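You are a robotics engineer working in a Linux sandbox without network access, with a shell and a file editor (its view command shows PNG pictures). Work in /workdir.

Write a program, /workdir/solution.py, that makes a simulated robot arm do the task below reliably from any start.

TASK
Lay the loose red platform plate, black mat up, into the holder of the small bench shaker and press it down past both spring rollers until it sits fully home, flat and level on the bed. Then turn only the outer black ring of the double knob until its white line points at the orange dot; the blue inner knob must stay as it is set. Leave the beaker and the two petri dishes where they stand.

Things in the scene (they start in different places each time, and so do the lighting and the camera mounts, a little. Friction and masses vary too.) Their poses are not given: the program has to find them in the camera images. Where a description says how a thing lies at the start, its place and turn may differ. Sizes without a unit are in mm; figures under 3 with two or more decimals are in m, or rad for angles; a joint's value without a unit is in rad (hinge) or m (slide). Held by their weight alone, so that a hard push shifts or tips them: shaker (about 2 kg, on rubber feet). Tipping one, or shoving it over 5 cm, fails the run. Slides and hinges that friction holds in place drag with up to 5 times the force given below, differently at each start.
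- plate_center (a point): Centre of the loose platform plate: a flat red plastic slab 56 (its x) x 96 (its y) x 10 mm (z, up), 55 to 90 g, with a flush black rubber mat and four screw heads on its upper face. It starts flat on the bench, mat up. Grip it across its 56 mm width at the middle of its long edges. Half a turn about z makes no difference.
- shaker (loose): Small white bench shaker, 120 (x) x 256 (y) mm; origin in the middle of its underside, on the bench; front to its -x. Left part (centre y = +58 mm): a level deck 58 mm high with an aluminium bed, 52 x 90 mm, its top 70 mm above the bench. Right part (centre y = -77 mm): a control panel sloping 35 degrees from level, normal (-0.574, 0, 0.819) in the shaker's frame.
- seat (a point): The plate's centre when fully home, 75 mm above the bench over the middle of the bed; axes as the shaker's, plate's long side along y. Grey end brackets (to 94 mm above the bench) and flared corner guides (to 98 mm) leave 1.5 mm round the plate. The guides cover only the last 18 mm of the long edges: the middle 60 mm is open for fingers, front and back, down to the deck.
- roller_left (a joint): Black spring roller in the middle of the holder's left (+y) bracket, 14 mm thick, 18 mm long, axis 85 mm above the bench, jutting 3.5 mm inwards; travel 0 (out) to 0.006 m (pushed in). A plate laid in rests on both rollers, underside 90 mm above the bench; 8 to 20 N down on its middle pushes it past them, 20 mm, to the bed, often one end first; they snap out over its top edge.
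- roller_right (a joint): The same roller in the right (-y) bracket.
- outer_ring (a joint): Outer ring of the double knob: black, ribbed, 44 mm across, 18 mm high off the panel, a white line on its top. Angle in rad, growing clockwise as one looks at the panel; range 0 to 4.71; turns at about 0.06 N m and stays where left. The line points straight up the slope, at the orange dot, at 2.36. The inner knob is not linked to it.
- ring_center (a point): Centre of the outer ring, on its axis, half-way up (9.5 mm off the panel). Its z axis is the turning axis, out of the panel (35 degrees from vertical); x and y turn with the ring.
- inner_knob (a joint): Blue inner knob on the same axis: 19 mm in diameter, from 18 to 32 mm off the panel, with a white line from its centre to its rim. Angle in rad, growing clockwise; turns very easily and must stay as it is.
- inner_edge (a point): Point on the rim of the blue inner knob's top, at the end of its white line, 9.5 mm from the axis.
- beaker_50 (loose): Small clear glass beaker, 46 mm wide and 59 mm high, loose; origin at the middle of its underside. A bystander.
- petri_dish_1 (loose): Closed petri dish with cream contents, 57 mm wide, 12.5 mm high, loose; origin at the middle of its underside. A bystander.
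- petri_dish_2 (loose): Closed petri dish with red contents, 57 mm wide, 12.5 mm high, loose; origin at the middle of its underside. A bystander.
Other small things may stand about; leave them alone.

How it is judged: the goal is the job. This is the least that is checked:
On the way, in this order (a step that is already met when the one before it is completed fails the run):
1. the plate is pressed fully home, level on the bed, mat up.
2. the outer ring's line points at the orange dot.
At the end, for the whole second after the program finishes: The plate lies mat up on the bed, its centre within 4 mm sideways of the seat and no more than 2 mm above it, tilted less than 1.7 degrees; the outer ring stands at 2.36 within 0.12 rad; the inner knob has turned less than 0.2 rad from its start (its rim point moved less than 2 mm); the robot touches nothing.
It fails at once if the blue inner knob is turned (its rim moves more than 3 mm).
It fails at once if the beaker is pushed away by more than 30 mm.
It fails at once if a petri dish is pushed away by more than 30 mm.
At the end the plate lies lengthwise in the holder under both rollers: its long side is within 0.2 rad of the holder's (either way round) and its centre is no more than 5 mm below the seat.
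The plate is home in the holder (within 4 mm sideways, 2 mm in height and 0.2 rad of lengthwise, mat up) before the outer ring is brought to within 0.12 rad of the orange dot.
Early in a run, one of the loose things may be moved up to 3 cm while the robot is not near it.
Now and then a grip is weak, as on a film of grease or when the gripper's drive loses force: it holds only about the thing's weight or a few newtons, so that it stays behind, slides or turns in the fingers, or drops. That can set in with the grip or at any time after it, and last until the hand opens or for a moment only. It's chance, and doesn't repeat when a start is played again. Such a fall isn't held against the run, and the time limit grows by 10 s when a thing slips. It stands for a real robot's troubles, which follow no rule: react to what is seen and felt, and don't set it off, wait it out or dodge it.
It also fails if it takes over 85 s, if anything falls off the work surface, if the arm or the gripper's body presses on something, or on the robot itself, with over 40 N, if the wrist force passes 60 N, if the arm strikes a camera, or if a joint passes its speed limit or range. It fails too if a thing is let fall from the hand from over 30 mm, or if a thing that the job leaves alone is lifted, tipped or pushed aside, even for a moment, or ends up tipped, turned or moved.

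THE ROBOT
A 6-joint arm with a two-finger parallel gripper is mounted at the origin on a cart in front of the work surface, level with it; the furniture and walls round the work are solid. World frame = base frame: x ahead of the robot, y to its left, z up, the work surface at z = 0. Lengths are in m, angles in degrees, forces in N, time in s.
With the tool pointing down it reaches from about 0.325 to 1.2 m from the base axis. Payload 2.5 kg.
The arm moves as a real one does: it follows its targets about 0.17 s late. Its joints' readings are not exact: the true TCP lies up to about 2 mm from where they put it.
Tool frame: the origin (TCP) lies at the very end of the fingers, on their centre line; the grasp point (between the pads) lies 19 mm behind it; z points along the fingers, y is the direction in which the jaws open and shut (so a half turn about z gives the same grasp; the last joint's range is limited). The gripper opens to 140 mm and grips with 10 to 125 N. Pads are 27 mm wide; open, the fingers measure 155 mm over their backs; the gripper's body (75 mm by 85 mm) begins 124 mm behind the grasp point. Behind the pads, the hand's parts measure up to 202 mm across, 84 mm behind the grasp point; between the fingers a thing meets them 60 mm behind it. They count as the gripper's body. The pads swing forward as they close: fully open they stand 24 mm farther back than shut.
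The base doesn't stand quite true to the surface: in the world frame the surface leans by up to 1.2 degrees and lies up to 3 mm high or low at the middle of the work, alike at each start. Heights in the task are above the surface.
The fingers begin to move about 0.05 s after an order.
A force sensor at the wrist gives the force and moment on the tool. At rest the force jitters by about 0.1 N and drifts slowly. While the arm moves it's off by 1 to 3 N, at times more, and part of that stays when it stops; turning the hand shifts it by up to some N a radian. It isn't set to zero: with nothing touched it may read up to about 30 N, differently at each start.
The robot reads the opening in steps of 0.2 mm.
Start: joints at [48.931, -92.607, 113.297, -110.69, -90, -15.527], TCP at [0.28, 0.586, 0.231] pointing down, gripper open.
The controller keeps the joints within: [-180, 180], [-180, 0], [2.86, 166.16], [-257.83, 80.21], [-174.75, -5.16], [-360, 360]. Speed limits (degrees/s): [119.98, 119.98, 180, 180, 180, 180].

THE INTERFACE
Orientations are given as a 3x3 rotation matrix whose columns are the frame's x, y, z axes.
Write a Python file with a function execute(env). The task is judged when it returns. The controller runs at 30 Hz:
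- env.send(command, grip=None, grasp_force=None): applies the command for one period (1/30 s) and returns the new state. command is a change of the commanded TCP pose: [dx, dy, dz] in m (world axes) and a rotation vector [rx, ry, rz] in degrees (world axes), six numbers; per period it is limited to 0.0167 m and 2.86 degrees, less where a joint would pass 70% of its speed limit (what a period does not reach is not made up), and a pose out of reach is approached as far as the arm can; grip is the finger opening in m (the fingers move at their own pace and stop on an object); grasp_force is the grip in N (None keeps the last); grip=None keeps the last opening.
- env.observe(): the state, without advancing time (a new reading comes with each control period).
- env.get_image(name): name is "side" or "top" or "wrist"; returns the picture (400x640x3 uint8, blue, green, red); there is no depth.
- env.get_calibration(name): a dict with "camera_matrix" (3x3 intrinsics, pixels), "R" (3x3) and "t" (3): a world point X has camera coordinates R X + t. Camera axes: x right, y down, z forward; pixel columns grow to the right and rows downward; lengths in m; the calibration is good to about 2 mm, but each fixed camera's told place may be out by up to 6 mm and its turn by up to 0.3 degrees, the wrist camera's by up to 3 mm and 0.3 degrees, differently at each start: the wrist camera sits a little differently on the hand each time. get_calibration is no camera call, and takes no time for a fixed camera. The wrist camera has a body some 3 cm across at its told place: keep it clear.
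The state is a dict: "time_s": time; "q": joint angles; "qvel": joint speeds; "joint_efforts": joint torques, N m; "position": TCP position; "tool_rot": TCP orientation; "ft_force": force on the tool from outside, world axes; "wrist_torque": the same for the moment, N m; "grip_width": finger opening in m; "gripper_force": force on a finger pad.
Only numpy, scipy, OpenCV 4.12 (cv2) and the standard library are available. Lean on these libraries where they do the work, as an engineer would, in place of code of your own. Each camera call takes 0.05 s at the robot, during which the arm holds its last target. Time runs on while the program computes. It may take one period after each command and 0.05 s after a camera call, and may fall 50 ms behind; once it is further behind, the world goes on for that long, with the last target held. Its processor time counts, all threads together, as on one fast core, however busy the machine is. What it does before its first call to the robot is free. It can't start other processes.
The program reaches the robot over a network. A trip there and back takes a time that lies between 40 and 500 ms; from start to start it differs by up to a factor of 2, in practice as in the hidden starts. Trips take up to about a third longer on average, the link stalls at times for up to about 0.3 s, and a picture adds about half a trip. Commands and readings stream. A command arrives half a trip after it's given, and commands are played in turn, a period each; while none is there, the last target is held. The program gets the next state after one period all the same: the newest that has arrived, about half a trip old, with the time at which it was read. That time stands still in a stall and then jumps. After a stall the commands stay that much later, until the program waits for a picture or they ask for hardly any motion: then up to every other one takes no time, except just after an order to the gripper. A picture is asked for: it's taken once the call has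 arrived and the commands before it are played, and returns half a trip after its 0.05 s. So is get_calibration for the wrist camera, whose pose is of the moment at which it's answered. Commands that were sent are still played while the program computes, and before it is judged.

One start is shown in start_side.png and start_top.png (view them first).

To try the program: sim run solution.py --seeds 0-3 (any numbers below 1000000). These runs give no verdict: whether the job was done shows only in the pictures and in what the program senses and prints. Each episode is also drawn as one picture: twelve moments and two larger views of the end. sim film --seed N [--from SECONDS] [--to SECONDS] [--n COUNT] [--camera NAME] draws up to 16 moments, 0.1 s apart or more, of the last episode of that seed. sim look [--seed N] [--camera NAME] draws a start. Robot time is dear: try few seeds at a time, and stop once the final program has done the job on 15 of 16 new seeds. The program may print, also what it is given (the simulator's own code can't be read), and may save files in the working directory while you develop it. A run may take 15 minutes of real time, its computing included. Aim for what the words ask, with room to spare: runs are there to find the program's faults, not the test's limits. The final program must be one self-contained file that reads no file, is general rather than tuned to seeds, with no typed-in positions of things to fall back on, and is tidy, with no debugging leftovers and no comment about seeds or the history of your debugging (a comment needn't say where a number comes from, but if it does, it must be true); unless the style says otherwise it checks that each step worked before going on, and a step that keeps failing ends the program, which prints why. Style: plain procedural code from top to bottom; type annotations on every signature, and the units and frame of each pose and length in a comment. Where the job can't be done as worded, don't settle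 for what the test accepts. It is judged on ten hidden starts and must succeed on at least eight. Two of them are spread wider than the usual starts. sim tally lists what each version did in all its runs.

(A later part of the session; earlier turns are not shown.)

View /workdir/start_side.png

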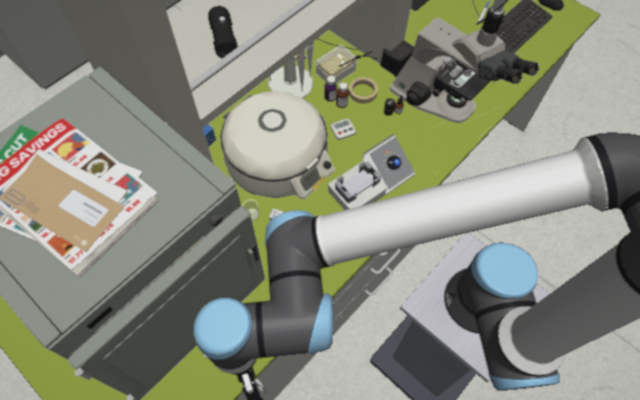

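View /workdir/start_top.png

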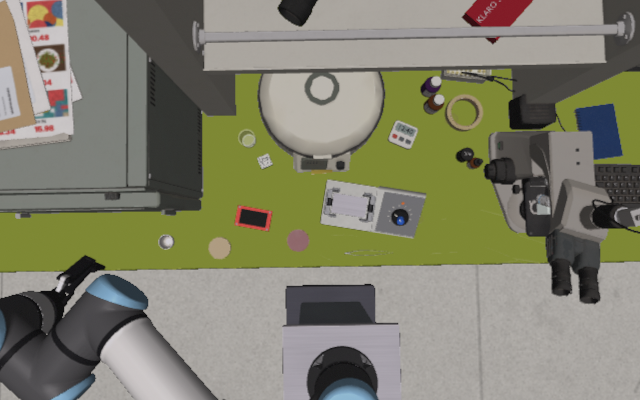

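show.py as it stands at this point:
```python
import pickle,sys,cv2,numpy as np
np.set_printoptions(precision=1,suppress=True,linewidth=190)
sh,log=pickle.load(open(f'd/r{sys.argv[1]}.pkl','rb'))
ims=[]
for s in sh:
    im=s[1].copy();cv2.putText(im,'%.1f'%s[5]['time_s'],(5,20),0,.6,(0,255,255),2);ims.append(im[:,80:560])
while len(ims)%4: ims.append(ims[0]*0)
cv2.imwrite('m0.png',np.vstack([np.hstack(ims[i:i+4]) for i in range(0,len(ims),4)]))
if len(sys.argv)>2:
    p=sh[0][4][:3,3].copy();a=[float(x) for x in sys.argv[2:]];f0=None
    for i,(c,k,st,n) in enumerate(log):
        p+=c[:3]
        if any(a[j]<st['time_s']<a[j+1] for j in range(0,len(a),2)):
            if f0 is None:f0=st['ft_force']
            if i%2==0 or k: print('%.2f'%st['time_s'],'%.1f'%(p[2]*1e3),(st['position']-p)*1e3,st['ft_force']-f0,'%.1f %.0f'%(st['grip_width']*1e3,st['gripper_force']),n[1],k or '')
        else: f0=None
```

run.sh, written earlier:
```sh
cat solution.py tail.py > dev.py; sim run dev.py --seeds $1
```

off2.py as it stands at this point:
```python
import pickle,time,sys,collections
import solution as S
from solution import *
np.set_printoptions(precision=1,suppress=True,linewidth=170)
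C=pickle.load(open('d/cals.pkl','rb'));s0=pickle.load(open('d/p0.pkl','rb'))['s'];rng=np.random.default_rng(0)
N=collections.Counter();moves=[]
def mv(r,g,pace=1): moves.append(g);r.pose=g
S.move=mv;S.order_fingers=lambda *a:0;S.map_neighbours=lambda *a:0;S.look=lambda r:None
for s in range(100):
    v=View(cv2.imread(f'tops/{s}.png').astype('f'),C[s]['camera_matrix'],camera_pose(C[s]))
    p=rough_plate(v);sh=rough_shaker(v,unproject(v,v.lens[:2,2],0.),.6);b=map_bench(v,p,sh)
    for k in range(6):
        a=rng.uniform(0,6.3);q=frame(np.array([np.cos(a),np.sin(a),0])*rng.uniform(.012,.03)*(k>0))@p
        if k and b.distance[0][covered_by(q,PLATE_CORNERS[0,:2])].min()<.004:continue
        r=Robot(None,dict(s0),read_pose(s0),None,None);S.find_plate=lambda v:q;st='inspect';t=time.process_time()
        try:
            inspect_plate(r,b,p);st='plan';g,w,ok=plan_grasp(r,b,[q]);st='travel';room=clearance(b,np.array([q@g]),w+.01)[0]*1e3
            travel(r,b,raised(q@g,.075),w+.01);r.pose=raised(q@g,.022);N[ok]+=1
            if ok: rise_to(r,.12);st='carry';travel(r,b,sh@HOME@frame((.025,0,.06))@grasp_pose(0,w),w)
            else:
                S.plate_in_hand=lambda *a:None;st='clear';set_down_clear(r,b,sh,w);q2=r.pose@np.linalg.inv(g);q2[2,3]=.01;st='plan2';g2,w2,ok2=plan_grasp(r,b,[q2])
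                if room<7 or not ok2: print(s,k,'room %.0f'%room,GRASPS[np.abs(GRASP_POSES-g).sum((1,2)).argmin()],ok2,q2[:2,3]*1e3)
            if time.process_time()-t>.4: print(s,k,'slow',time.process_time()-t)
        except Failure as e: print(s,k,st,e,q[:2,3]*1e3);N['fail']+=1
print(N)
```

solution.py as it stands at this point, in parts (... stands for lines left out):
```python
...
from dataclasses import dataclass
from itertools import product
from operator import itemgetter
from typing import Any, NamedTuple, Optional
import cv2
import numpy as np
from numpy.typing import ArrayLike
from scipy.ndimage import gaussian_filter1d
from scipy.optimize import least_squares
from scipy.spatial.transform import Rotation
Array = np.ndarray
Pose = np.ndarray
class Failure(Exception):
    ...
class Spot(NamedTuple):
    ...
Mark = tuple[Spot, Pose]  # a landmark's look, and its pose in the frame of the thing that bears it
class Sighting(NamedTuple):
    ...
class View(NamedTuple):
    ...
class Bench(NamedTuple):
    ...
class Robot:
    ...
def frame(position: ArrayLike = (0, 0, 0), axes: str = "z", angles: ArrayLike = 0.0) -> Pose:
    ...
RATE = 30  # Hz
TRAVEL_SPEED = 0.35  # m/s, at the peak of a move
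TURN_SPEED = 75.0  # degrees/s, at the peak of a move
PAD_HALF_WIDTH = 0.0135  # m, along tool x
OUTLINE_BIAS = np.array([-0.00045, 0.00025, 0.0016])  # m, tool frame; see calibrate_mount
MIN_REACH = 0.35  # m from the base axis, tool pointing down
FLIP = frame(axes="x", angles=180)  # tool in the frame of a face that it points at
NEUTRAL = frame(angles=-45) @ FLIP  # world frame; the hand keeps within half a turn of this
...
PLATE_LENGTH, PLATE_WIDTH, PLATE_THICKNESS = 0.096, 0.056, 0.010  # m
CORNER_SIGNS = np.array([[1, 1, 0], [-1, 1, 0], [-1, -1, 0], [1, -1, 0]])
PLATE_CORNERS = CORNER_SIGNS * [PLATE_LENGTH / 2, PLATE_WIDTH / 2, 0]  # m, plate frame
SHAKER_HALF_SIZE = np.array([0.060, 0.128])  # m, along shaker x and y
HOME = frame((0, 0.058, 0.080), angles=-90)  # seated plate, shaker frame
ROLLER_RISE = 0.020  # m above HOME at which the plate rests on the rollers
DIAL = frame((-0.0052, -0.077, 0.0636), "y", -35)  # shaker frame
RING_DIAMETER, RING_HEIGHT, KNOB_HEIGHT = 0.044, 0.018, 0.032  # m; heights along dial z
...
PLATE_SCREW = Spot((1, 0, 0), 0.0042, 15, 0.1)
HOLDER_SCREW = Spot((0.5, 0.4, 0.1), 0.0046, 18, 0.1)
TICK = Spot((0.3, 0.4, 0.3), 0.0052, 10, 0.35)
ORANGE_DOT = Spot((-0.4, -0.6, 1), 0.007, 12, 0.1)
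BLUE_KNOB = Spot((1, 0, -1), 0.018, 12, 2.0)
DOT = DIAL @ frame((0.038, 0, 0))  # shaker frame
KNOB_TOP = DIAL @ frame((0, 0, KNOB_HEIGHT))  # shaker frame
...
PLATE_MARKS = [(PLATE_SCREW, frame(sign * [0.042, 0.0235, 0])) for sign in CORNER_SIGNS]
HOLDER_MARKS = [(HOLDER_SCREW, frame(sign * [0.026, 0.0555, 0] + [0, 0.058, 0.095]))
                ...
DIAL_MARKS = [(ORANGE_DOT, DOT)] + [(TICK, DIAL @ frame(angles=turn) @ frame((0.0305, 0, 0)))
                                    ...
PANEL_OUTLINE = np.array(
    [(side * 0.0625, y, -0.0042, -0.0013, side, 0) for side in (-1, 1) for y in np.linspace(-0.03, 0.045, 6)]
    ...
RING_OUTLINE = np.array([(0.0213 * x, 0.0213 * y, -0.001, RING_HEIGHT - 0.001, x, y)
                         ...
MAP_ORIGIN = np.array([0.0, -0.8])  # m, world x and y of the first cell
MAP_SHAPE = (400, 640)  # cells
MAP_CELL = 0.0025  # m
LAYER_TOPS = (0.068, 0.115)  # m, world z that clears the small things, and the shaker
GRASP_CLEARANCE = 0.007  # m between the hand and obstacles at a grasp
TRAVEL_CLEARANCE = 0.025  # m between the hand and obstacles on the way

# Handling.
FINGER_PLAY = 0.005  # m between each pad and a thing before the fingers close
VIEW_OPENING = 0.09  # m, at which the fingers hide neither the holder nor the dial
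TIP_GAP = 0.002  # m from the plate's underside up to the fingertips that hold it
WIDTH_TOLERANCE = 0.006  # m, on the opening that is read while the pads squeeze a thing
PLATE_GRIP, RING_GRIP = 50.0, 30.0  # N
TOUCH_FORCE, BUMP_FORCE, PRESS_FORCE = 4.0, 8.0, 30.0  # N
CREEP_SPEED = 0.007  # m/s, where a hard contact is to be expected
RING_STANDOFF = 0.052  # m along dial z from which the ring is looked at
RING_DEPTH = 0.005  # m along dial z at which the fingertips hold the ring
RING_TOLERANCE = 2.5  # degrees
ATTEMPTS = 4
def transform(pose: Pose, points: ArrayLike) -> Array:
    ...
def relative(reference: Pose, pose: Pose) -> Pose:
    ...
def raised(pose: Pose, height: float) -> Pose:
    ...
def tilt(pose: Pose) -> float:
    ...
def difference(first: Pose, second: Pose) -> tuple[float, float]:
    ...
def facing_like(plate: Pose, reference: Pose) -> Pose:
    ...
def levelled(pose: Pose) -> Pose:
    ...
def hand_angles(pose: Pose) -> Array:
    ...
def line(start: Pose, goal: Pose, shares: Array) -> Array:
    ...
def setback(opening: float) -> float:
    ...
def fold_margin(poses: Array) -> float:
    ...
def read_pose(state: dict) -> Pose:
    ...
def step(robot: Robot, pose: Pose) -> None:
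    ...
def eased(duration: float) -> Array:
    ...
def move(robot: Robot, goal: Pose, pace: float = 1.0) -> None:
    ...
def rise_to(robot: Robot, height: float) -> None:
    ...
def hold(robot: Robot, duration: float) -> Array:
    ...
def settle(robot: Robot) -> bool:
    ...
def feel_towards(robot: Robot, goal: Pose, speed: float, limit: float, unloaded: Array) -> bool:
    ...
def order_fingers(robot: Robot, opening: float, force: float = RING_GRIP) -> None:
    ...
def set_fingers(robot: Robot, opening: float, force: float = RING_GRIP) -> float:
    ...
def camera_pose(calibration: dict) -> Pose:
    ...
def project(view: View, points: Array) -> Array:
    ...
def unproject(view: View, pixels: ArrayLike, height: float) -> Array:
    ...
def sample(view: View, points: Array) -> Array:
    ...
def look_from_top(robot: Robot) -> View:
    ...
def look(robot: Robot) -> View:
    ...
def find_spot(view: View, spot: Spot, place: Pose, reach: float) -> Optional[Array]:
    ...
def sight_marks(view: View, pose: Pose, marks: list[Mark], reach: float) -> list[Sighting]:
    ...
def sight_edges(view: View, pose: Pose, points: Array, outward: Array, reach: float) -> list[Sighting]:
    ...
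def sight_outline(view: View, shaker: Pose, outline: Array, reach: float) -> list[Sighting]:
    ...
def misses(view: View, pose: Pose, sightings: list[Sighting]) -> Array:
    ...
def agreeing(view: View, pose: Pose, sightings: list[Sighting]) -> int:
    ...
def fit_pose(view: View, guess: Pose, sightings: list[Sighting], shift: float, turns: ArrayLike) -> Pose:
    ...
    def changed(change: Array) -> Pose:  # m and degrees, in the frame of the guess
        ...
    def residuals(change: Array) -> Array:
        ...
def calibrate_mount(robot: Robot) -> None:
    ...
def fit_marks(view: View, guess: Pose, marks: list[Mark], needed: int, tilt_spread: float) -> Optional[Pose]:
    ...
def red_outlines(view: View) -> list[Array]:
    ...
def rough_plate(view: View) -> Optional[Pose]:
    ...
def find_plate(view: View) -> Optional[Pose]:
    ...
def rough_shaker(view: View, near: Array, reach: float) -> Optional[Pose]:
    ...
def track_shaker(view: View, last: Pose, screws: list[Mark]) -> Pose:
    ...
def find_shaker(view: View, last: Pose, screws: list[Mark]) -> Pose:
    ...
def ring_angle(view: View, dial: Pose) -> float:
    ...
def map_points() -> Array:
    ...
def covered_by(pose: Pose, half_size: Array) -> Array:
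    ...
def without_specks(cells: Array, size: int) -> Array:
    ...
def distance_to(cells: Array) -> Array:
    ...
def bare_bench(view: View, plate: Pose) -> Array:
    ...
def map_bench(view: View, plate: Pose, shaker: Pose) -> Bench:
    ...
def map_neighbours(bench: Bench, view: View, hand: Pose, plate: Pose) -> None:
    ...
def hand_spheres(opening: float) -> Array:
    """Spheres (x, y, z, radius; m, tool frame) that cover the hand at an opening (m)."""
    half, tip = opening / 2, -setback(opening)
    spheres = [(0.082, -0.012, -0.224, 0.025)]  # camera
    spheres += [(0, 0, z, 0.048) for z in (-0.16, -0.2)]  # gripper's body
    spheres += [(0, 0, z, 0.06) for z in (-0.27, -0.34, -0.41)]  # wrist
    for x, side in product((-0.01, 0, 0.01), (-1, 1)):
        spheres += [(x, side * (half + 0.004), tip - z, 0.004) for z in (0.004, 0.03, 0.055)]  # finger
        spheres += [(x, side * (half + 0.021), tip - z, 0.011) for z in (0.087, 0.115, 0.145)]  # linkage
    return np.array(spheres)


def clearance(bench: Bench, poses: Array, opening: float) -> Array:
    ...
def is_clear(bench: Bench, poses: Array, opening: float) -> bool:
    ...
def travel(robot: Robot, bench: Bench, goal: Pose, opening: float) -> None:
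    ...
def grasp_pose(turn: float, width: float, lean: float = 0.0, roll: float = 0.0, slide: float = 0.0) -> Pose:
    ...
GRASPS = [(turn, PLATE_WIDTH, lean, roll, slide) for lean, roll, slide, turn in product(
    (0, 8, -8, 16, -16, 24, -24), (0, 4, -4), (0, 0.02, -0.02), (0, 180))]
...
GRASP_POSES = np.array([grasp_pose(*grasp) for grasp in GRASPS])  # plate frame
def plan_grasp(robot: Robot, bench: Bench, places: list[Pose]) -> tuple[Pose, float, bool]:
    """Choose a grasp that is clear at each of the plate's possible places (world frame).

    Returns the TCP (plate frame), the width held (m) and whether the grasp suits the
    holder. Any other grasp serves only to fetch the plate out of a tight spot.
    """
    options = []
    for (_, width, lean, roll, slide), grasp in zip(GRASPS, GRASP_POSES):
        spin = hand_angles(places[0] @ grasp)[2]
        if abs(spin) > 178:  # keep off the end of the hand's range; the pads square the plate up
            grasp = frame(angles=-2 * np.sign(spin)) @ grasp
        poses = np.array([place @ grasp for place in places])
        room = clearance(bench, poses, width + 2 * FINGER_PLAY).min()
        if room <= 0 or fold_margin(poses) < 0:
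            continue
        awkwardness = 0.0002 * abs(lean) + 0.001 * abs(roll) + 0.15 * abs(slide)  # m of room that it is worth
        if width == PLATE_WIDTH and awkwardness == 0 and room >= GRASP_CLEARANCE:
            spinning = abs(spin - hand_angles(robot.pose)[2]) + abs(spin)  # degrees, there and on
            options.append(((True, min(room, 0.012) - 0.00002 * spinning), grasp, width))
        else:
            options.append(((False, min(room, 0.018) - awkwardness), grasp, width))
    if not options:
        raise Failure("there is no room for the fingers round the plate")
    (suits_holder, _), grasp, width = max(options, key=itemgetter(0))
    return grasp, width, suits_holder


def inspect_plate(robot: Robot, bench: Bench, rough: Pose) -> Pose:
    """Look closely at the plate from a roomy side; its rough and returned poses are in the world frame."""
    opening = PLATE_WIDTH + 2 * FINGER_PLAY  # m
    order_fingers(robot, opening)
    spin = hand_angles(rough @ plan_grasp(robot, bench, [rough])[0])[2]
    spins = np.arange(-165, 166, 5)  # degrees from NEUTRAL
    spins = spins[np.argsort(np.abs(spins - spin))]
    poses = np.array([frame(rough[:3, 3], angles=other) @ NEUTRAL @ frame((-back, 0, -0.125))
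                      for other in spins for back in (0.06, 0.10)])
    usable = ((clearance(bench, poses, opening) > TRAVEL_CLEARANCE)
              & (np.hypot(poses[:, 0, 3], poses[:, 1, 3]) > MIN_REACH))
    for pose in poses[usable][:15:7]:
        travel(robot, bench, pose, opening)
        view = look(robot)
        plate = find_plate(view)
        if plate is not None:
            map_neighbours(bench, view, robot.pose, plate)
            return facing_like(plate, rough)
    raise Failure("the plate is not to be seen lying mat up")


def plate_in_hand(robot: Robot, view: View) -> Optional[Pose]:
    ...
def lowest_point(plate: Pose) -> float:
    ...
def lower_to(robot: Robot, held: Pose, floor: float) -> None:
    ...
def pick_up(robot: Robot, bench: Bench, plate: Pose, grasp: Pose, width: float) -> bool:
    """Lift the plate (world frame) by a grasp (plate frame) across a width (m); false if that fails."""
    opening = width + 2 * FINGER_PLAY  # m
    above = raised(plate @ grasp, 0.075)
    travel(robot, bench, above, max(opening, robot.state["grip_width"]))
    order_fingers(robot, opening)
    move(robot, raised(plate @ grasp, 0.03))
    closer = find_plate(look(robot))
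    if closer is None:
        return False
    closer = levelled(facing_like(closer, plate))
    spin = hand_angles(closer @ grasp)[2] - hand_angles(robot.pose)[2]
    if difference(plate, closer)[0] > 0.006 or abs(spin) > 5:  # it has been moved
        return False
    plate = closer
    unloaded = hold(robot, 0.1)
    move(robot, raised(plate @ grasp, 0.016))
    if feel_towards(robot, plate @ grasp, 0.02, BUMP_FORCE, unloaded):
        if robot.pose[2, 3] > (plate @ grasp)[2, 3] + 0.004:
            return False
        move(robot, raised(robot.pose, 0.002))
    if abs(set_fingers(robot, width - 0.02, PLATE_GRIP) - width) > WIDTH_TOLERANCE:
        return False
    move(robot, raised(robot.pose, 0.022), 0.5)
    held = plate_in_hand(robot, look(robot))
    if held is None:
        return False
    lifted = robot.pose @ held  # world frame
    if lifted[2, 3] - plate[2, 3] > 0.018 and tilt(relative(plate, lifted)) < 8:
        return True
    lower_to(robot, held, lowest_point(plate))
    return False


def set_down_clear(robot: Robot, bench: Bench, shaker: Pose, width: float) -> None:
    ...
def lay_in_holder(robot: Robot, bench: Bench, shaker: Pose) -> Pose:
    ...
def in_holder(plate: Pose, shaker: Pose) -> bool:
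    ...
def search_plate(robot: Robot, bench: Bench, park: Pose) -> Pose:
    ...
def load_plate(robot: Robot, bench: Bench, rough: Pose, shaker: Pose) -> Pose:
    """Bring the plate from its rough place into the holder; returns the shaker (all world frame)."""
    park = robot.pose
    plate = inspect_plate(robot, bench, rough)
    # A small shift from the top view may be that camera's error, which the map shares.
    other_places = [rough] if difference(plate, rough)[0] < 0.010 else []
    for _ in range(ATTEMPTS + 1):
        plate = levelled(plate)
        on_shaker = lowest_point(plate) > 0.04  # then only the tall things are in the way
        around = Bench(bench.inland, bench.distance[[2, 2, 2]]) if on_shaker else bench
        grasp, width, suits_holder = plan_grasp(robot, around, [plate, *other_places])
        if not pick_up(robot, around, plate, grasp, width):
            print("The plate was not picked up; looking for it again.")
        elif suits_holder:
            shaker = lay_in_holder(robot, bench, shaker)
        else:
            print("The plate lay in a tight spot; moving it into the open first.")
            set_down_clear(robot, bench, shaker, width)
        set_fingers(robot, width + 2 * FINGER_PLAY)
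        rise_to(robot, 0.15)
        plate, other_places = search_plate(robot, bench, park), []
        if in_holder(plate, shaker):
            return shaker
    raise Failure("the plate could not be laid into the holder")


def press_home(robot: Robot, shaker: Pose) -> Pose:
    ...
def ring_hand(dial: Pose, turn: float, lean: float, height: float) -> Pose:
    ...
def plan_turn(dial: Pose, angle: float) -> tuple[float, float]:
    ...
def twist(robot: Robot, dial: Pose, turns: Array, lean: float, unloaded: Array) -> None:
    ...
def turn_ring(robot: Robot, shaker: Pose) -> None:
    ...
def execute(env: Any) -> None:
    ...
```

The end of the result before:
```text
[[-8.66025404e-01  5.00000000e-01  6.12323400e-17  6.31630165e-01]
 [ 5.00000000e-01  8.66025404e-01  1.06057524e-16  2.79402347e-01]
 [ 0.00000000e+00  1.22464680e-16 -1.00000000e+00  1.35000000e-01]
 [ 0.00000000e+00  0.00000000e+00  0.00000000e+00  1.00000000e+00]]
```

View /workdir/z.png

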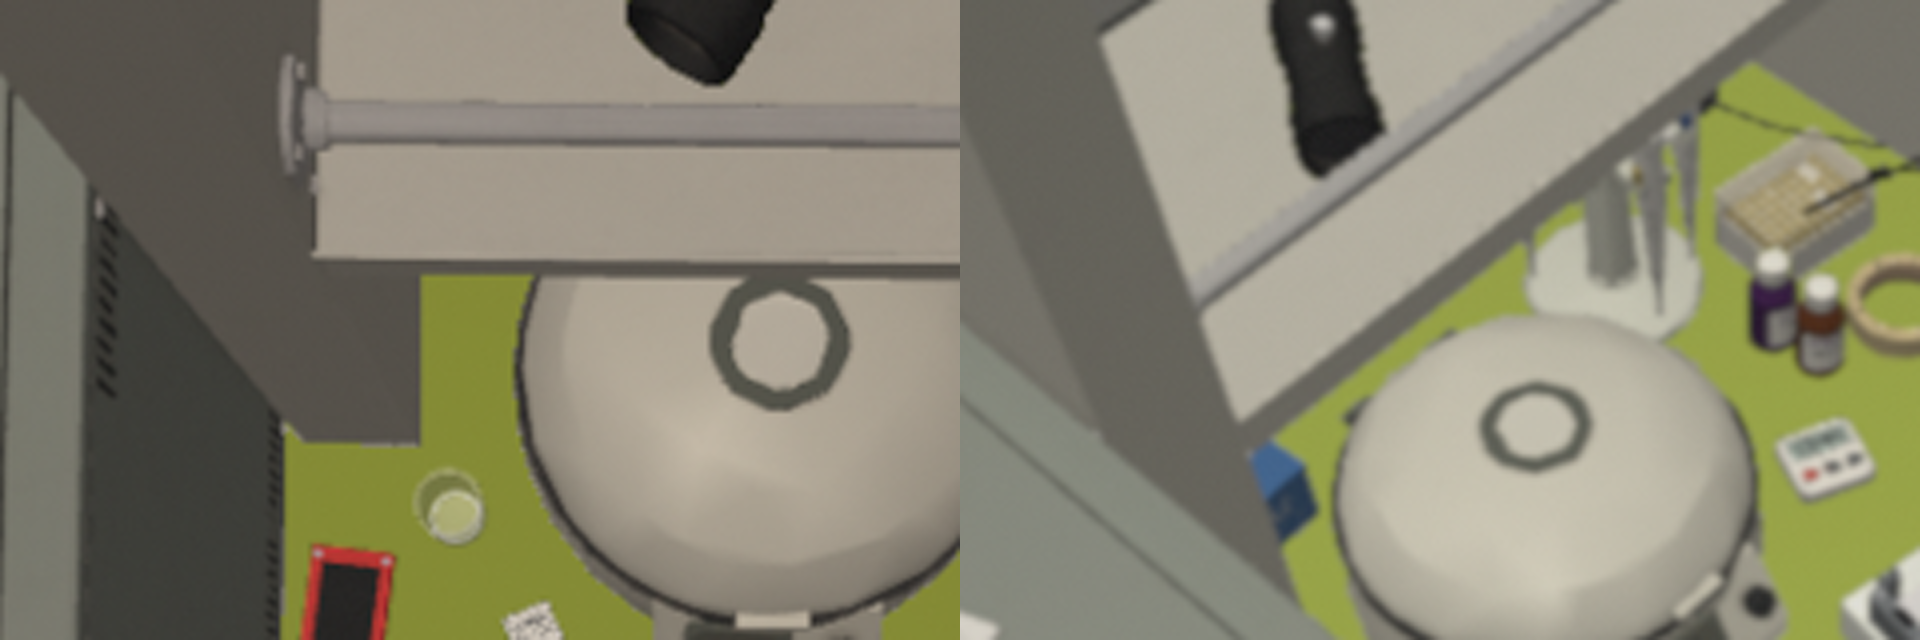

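```bash
cd /workdir; cat > inj2.py <<'E'

_plan, _twist, _n = plan_turn, twist, []
def plan_turn(dial, angle): return _plan(dial, angle)[0], 12
def twist(robot, dial, turns, lean, unloaded):
    _n.append(1)
    _twist(robot, dial, turns[0]+(turns-turns[0])*(0.7 if len(_n)==1 else 1), lean, unloaded)
E
cat solution.py tail.py inj2.py > dev2.py; sim run dev2.py --seeds 19 | tee o.txt; sh run.sh 28,92,75 | tee -a o.txt
cat > knob.py <<'E'
import pickle,sys
from solution import *
T=[]
for key in sys.argv[1:]:
  sh,log=pickle.load(open(f'd/r{key}.pkl','rb'))
  v=View(sh[1][1].astype('f'),*sh[1][2:4]);q=rough_shaker(v,unproject(v,v.lens[:2,2],0.),.6);o=[]
  W=[s for s in sh if s[0]=='wrist'];k=[i for i,s in enumerate(W) if tilt(s[4]@FLIP)>15 and s[4][1,3]<-.1][0]
  q=find_shaker(View(W[k-1][1].astype('f'),*W[k-1][2:4]),q,[])
  for s in W[k:]:
    v=View(s[1].astype('f'),s[2],s[3]);q=track_shaker(v,q,[]);a=np.radians(np.arange(0,360));r=np.linspace(.004,.008,5)[:,None]
    L=sample(v,transform(q@DIAL,np.stack([r*np.cos(a),r*np.sin(a),r*a*0+.0315],-1)))[...,2].mean(0);L=np.maximum(L-(L.max()+np.median(L))/2,0)
    o.append(round(float(np.degrees(np.angle((L*np.exp(1j*a)).sum()))),1))
  F=np.array([st['ft_force'] for c,kk,st,n in log if n[1]=='twist']);f0=[st['ft_force'] for c,kk,st,n in log if n[1]=='hold' and n[2]=='turn_ring'][0]
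  print(key,'inner knob',o,'peak ring load %.0f'%np.linalg.norm(F-f0,axis=1).max())
E
python3 knob.py $(grep rec o.txt | awk '{print $2}') 4337304 4274046 4315681 4521189 4623823 4426568 4613097
```

```text
seed 19: ran (59.3 s, 0.15 s of it while the program computed)
  peaks (forces smoothed over 0.04 s; joint_speed as a share of its limit): {'wrist_N': 24.73, 'joint_speed': 0.41}
  printed:
    The plate lay in a tight spot; moving it into the open first.
    The plate is home: its ends are -0.0 and +0.3 mm high.
    The ring's line is +0.4 degrees from the dot.
    Done.
    rec 4425159
seed 19 drawn, picture: /workdir/pics/film_22_19.png
1 run
seed 28: ran (46.87 s, 0.17 s of it while the program computed)
  peaks (forces smoothed over 0.04 s; joint_speed as a share of its limit): {'wrist_N': 31.1, 'joint_speed': 0.43}
  printed:
    The plate was not picked up; looking for it again.
    The plate is home: its ends are +0.3 and +0.8 mm high.
    The ring's line is -0.4 degrees from the dot.
    Done.
    rec 4327075
seed 92: stopped at 11.02 s: the arm or the gripper's body pressed on something with over 40 N (gripper body on incubator_c4) (11.02 s, 0.23 s of it while the program computed)
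  peaks (forces smoothed over 0.04 s; joint_speed as a share of its limit): {'wrist_N': 41.88, 'joint_speed': 0.37}
  printed:
    The plate was not picked up; looking for it again.
    rec 4454847
seed 75: ran (40.76 s, 0.31 s of it while the program computed)
  peaks (forces smoothed over 0.04 s; joint_speed as a share of its limit): {'wrist_N': 26.06, 'joint_speed': 0.44}
  printed:
    The plate is home: its ends are +0.1 and +0.4 mm high.
    The ring's line is -0.3 degrees from the dot.
    Done.
    rec 4398543
seed 28 drawn, picture: /workdir/pics/film_25_28.png
seed 75 drawn, picture: /workdir/pics/film_25_75.png
seed 92 drawn, picture: /workdir/pics/film_25_92.png
3 run
4425159 inner knob [57.4, 60.3, 56.8, 58.7] peak ring load 15
4327075 inner knob [19.6, 21.1] peak ring load 19
Traceback (most recent call last):
  File "/workdir/knob.py", line 7, in <module>
    W=[s for s in sh if s[0]=='wrist'];k=[i for i,s in enumerate(W) if tilt(s[4]@FLIP)>15 and s[4][1,3]<-.1][0]
                                         ~~~~~~~~~~~~~~~~~~~~~~~~~~~~~~~~~~~~~~~~~~~~~~~~~~~~~~~~~~~~~~~~~~~^^^
IndexError: list index out of range
```

```bash
cd /workdir; sim film --seed 92 --from 3 --to 11.02 --n 12 --camera side; python3 show.py 4454847; cat > dbg4.py <<'E'
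import pickle,sys
from solution import *
np.set_printoptions(precision=1,suppress=True,linewidth=190)
sh,log=pickle.load(open('d/r4454847.pkl','rb'))
v=View(sh[1][1].astype('f'),*sh[1][2:4]);g=rough_shaker(v,unproject(v,v.lens[:2,2],0.),.6);r=rough_plate(v);b=map_bench(v,r,g);print(r[:3,3]*1e3)
w=View(sh[2][1].astype('f'),*sh[2][2:4]);p=find_plate(w);map_neighbours(b,w,sh[2][4],p)
for s in sh[2:]:
    p=find_plate(View(s[1].astype('f'),*s[2:4]));print(s[5]['time_s'],None if p is None else (p[:3,3]*1e3,hand_angles(p@FLIP)))
for c,k,st,n in log[60::5]:
    P=read_pose(st);print('%.2f'%st['time_s'],P[:3,3]*1e3,hand_angles(P),st['q'],'%.0f'%(st['grip_width']*1e3),clearance(b,P[None],st['grip_width'])*1e3,st['ft_force']-log[0][2]['ft_force'],n[1:])
E
python3 dbg4.py; ls -t pics | head -1
```

View /workdir/m0.png

View /workdir/pics/film_25_92.png

```text
picture: /workdir/pics/part_0_92.png
[564.8 311.9  10. ]
4.0583 (array([571.8, 304.5,  10.6]), array([   1.2,    0.1, -109.1]))
7.325 (array([584.1, 293.1,  10.4]), array([   0.4,    0.4, -109.1]))
8.875 (array([584.3, 293.5,  10.1]), array([   0.3,    0.8, -109. ]))
2.83 [319.5 324.2 231.2] [ 0.  -0.  55.9] [  22.9 -114.1  129.2 -105.1  -90.    12.1] 66 [49.7] [ 0.4 -0.7  0.3] ['move', 'travel', 'inspect_plate']
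3.00 [325.8 319.7 227.6] [ 0.  -0.  55.1] [  22.  -113.9  129.5 -105.6  -90.    11.9] 66 [48.2] [-0.8 -0.5  0.4] ['move', 'travel', 'inspect_plate']
3.17 [347.7 315.7 213.5] [ 0. -0. 55.] [  20.5 -111.7  129.8 -108.   -90.    10.5] 66 [35.2] [0.3 0.6 1.3] ['move', 'travel', 'inspect_plate']
3.33 [381.6 309.8 191.2] [ 0. -0. 55.] [  18.3 -108.1  129.9 -111.8  -90.     8.3] 66 [27.7] [ 0.8 -1.1  0.1] ['move', 'travel', 'inspect_plate']
3.49 [416.9 303.6 168.1] [ 0. -0. 55.] [  16.3 -104.1  129.7 -115.6  -90.     6.4] 66 [18.2] [ 0.  -1.1 -0.1] ['move', 'travel', 'inspect_plate']
3.66 [447.5 298.  147.5] [-0.  0. 55.] [  14.8 -100.4  129.3 -118.9  -90.     4.8] 66 [21.3] [ 0.5 -0.4  0.1] ['settle', 'look', 'l']
3.83 [463. 295. 137.] [-0.  0. 55.] [  14.   -98.5  129.  -120.4  -90.     4. ] 66 [26.1] [ 1.1 -0.4 -0.4] ['settle', 'look', 'l']
4.00 [465.8 294.6 135.3] [-0.  0. 55.] [  13.9  -98.2  129.  -120.7  -90.     3.9] 66 [24.6] [ 0.1 -0.4  0. ] ['settle', 'look', 'l']
4.50 [466.3 294.5 135. ] [ 0. -0. 55.] [  13.9  -98.2  129.  -120.8  -90.     3.9] 66 [23.6] [ 0.3 -0.4  0.1] ['move', 'travel', 'pick_up']
4.67 [466.5 294.4 135. ] [ 0.  -0.  54.9] [  13.9  -98.2  129.  -120.8  -90.     4. ] 66 [23.6] [-0.3 -0.1 -0.1] ['move', 'travel', 'pick_up']
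4.82 [469.3 291.5 135. ] [ 0.   0.  52.9] [  13.5  -98.1  128.9 -120.8  -90.     5.6] 66 [25.6] [0.  0.3 0. ] ['move', 'travel', 'pick_up']
5.00 [479.  281.7 135. ] [ 0.  -0.  46.2] [  12.2  -97.7  128.6 -120.9  -90.    11. ] 66 [28.7] [ 0.2 -0.5  0.6] ['move', 'travel', 'pick_up']
5.17 [491.2 269.4 135. ] [ 0.  -0.  37.9] [  10.6  -97.2  128.2 -121.   -90.    17.8] 66 [37.7] [0.  0.4 0.4] ['move', 'travel', 'pick_up']
5.33 [504.1 256.3 135. ] [-0. -0. 29.] [   9.   -96.7  127.7 -121.   -90.    25. ] 66 [50.2] [ 1.2 -0.7 -1.8] ['move', 'travel', 'pick_up']
5.50 [514.4 245.8 135. ] [ 0.  -0.  21.9] [   7.8  -96.2  127.3 -121.1  -90.    30.9] 66 [42.2] [ 0.6 -1.  -1.1] ['move', 'travel', 'pick_up']
5.67 [519.4 241.3 134.7] [-0.  -0.  18.5] [   7.2  -95.9  127.1 -121.2  -90.    33.7] 66 [33.2] [ 0.2 -1.1  0. ] ['move', 'travel', 'pick_up']
5.83 [524.3 244.3 130. ] [ 0.  -0.  15.2] [   7.5  -95.   126.9 -121.9  -90.    37.3] 66 [30.2] [-0.7 -1.7  1. ] ['move', 'travel', 'pick_up']
5.99 [533.3 252.4 119.7] [ 0.  -0.   9.4] [   8.2  -93.2  126.4 -123.2  -90.    43.8] 66 [26.2] [ 0.  -1.3  0.1] ['move', 'travel', 'pick_up']
6.17 [546.4 264.7 104.3] [ 0.  -0.   0.9] [   9.2  -90.5  125.7 -125.2  -90.    53.3] 66 [22.7] [ 0.1 -1.5 -0.4] ['move', 'travel', 'pick_up']
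6.33 [559.5 277.   89. ] [ 0.  -0.  -7.6] [  10.2  -87.8  124.8 -127.1  -90.    62.7] 66 [22.2] [1.4 0.4 0.2] ['move', 'travel', 'pick_up']
6.49 [569.6 286.7  76.8] [ -0.    0.  -14.2] [  10.9  -85.7  124.1 -128.4  -90.    70.1] 66 [22.7] [-0.4 -0.9  0.1] ['move', 'pick_up', 'load_plate']
6.67 [575.5 292.3  69.6] [ -0.    0.  -18.1] [  11.3  -84.4  123.7 -129.2  -90.    74.4] 78 [18.7] [ 0.6 -1.  -0.1] ['move', 'pick_up', 'load_plate']
6.83 [577.3 293.6  60.2] [  0.   -0.  -18.9] [  11.4  -83.6  123.9 -130.4  -90.    75.3] 106 [18.7] [-0.  -0.6  1.8] ['settle', 'look', 'l']
6.99 [577.1 293.7  36.7] [ -0.    0.  -19.1] [  11.4  -81.8  125.  -133.2  -90.    75.4] 106 [18.7] [ 0.4 -0.7 -1.1] ['settle', 'look', 'l']
7.17 [576.8 293.7  24.8] [ -0.    0.  -19.1] [  11.4  -80.9  125.5 -134.6  -90.    75.5] 106 [18.7] [-0.2 -0.7 -0.5] ['settle', 'look', 'l']
7.33 [577.  293.7  23.2] [ -0.    0.  -19.1] [  11.4  -80.8  125.6 -134.8  -90.    75.5] 106 [18.7] [ 0.  -0.7  0.2] ['settle', 'look', 'l']
7.78 [577.  293.7  23. ] [ -0.   -0.  -19.1] [  11.4  -80.7  125.6 -134.8  -90.    75.5] 106 [18.7] [ 0.  -0.9  0.1] ['move', 'rise_to', 'load_plate']
7.93 [576.9 293.7  24.2] [ -0.    0.  -19.1] [  11.4  -80.8  125.5 -134.7  -90.    75.5] 106 [18.7] [-0.1 -1.  -0.6] ['move', 'rise_to', 'load_plate']
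8.10 [576.7 293.6  40.7] [ -0.    0.1 -19.1] [  11.4  -82.1  124.8 -132.6  -90.    75.5] 106 [18.7] [-0.4  0.  -1.2] ['move', 'rise_to', 'load_plate']
8.28 [577.3 293.7  78.4] [ -0.    0.  -19.1] [  11.4  -84.9  123.  -128.1  -90.    75.5] 106 [16.3] [-0.6 -1.1 -0.7] ['move', 'rise_to', 'load_plate']
8.43 [577.7 293.9 116.6] [  0.   -0.  -19.1] [  11.4  -87.3  120.9 -123.7  -90.    75.5] 106 [16.3] [0.3 0.7 1. ] ['settle', 'look', 'l']
8.61 [577.7 293.9 143.7] [  0.   -0.1 -19.1] [  11.4  -88.9  119.4 -120.6  -90.    75.5] 106 [16.3] [ 0.8 -0.1  1.5] ['settle', 'look', 'l']
8.78 [577.2 293.8 149.2] [  0.   -0.  -19.1] [  11.4  -89.2  119.1 -119.9  -90.    75.5] 106 [16.3] [ 0.  -0.8  0. ] ['settle', 'look', 'l']
9.22 [577.  293.7 150. ] [ -0.   -0.  -19.1] [  11.4  -89.3  119.  -119.8  -90.    75.5] 106 [18.7] [-0.  -0.9  0. ] ['move', 'travel', 'pick_up']
9.39 [577.  293.7 150. ] [  0.    0.  -19.1] [  11.4  -89.2  119.  -119.8  -90.    75.5] 106 [18.7] [ 0.  -0.8  0.1] ['move', 'travel', 'pick_up']
9.57 [577.1 293.7 149.3] [  0.  -0. -20.] [  11.4  -89.2  119.1 -119.9  -90.    76.4] 106 [18.7] [-0.2 -0.9  0.2] ['move', 'travel', 'pick_up']
9.72 [577.5 293.7 146.6] [ -0.   -0.  -23.3] [  11.4  -89.   119.2 -120.2  -90.    79.6] 106 [18.7] [-0.6 -1.   0.2] ['move', 'travel', 'pick_up']
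9.90 [577.9 293.7 141.4] [ -0.   -0.  -29.4] [  11.4  -88.7  119.5 -120.8  -90.    85.8] 106 [18.7] [ 0.1 -0.8 -0. ] ['move', 'travel', 'pick_up']
10.07 [578.6 293.7 134.5] [ -0.   -0.  -37.6] [  11.4  -88.3  119.8 -121.6  -90.    94. ] 106 [18.7] [ 0.7 -0.8 -0. ] ['move', 'travel', 'pick_up']
10.22 [579.3 293.7 126.7] [  0.   -0.  -46.9] [  11.3  -87.8  120.2 -122.5  -90.   103.3] 106 [18.7] [-0.2  0.1  0.2] ['move', 'travel', 'pick_up']
10.39 [580.2 293.7 117.6] [ -0.   -0.  -57.7] [  11.3  -87.2  120.7 -123.5  -90.   114. ] 106 [18.7] [-0.1 -0.2 -0.6] ['move', 'travel', 'pick_up']
10.57 [581.2 293.6 107.8] [ -0.   -0.  -69.3] [  11.3  -86.5  121.1 -124.6  -90.   125.6] 106 [18.7] [0.2 0.1 0. ] ['move', 'travel', 'pick_up']
10.73 [582.  293.6  98.8] [ -0.   -0.  -80.2] [  11.3  -85.8  121.5 -125.7  -90.   136.4] 106 [15.2] [ 1.3 -1.7  1.6] ['move', 'travel', 'pick_up']
10.90 [582.8 293.6  90.4] [ -0.    0.  -90.1] [  11.3  -85.2  121.9 -126.7  -90.   146.3] 106 [7.7] [-0.5 -0.3  0.1] ['move', 'travel', 'pick_up']
part_0_92.png
```

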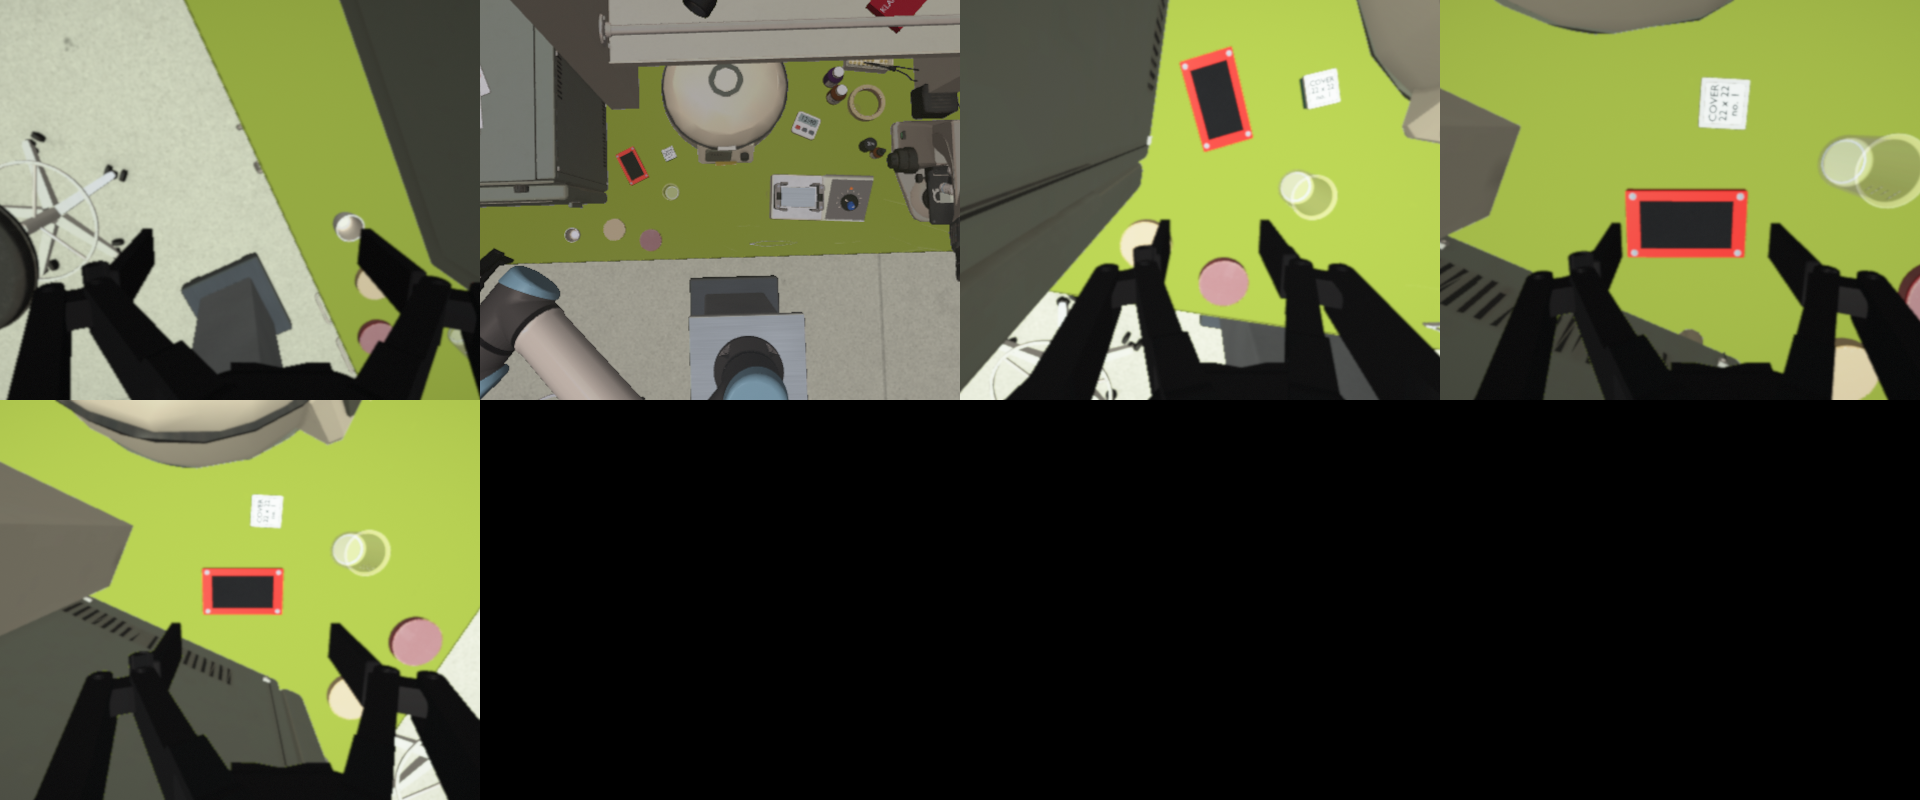

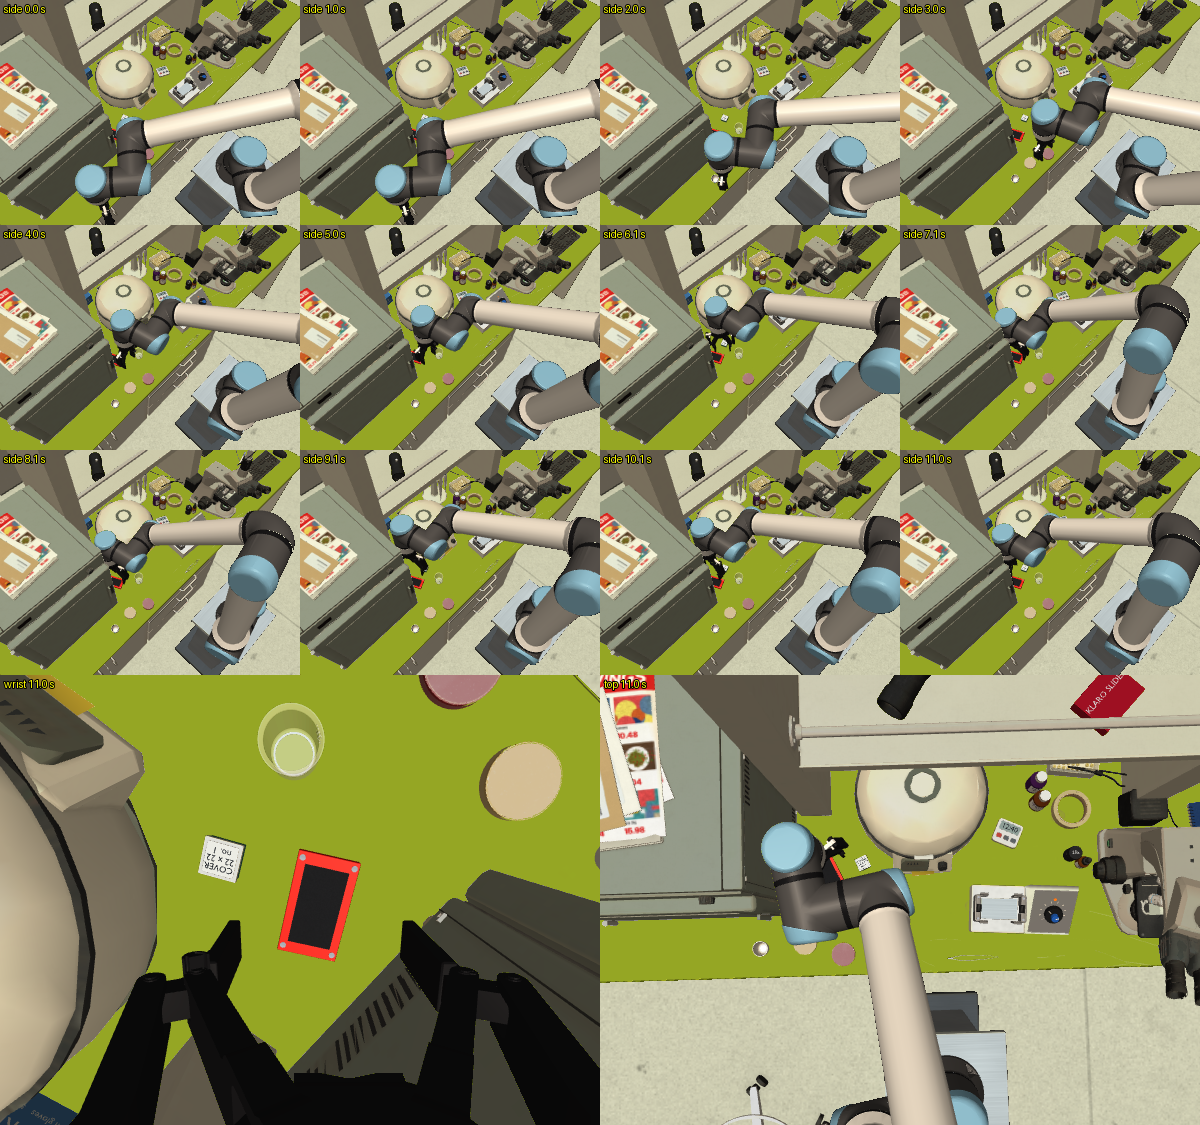

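```bash
cd /workdir; cat > e10.py <<'E'
exec(open('ed.py').read())
rep("""    opening = width + 2 * FINGER_PLAY  # m
    above = raised(plate @ grasp, 0.075)
    travel(robot, bench, above, max(opening, robot.state["grip_width"]))
    order_fingers(robot, opening)
""","""    set_fingers(robot, NARROW_OPENING)
    travel(robot, bench, raised(plate @ grasp, 0.075), NARROW_OPENING)
    order_fingers(robot, width + 2 * FINGER_PLAY)
""")
rep("""    opening = PLATE_WIDTH + 2 * FINGER_PLAY  # m
    order_fingers(robot, opening)
""","""    set_fingers(robot, NARROW_OPENING)
""")
rep("(clearance(bench, poses, opening) > TRAVEL_CLEARANCE)","(clearance(bench, poses, NARROW_OPENING) > TRAVEL_CLEARANCE)")
rep("travel(robot, bench, pose, opening)","travel(robot, bench, pose, NARROW_OPENING)")
rep("VIEW_OPENING = 0.09","NARROW_OPENING = PLATE_WIDTH + 2 * FINGER_PLAY  # m, with which the empty hand moves among things\nVIEW_OPENING = 0.09")
rep("tip - z, 0.011) for z in (0.087, 0.115, 0.145)]","tip - z, 0.015) for z in (0.09, 0.115, 0.145)]")
rep("if room <= 0 or","if room < 0.002 or")
rep("[0] < 0.010 else","[0] < 0.012 else")
open('solution.py','w').write(s)
E
python3 e10.py; sed -i 's/S.order_fingers=/S.set_fingers=S.order_fingers=/; s/travel(r,b,raised(q@g,.075),w+.01)/travel(r,b,raised(q@g,.075),.066)/' off2.py; python3 off2.py; python3 knob.py 4398543 4337304 4274046 4315681 4521189 4623823 4426568 4613097; sh run.sh 92,16
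```

```text
16 5 room 3 (0, 0.056, 0, 4, 0) True [462.5  77.7]
19 2 room 5 (180, 0.056, 0, 0, 0.02) True [496.4 273.9]
Counter({True: 508, False: 69})
4398543 inner knob [-68.6, -69.5] peak ring load 16
4337304 inner knob [28.0, 27.9] peak ring load 18
4274046 inner knob [-15.8, -14.3] peak ring load 16
4315681 inner knob [-3.5, -3.3] peak ring load 16
4521189 inner knob [-50.9, -52.6] peak ring load 18
seed 92: ran (47.05 s, 0.13 s of it while the program computed)
  peaks (forces smoothed over 0.04 s; joint_speed as a share of its limit): {'wrist_N': 29.42, 'joint_speed': 0.44}
  printed:
    The plate was not picked up; looking for it again.
    The plate is home: its ends are +0.5 and +0.4 mm high.
    The ring's line is -0.2 degrees from the dot.
    Done.
    rec 4454847
seed 16: ran (52.41 s, 0.08 s of it while the program computed)
  peaks (forces smoothed over 0.04 s; joint_speed as a share of its limit): {'wrist_N': 27.27, 'joint_speed': 0.45}
  printed:
    The plate lay in a tight spot; moving it into the open first.
    The plate is home: its ends are +0.1 and +0.5 mm high.
    The ring's line is -0.1 degrees from the dot.
    Done.
    rec 4337304
seed 16 drawn, picture: /workdir/pics/film_27_16.png
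seed 92 drawn, picture: /workdir/pics/film_27_92.png
2 run
Traceback (most recent call last):
  File "/workdir/knob.py", line 13, in <module>
    F=np.array([st['ft_force'] for c,kk,st,n in log if n[1]=='twist']);f0=[st['ft_force'] for c,kk,st,n in log if n[1]=='hold' and n[2]=='turn_ring'][0]
                                                                          ~~~~~~~~~~~~~~~~~~~~~~~~~~~~~~~~~~~~~~~~~~~~~~~~~~~~~~~~~~~~~~~~~~~~~~~~~~~^^^
IndexError: list index out of range
```

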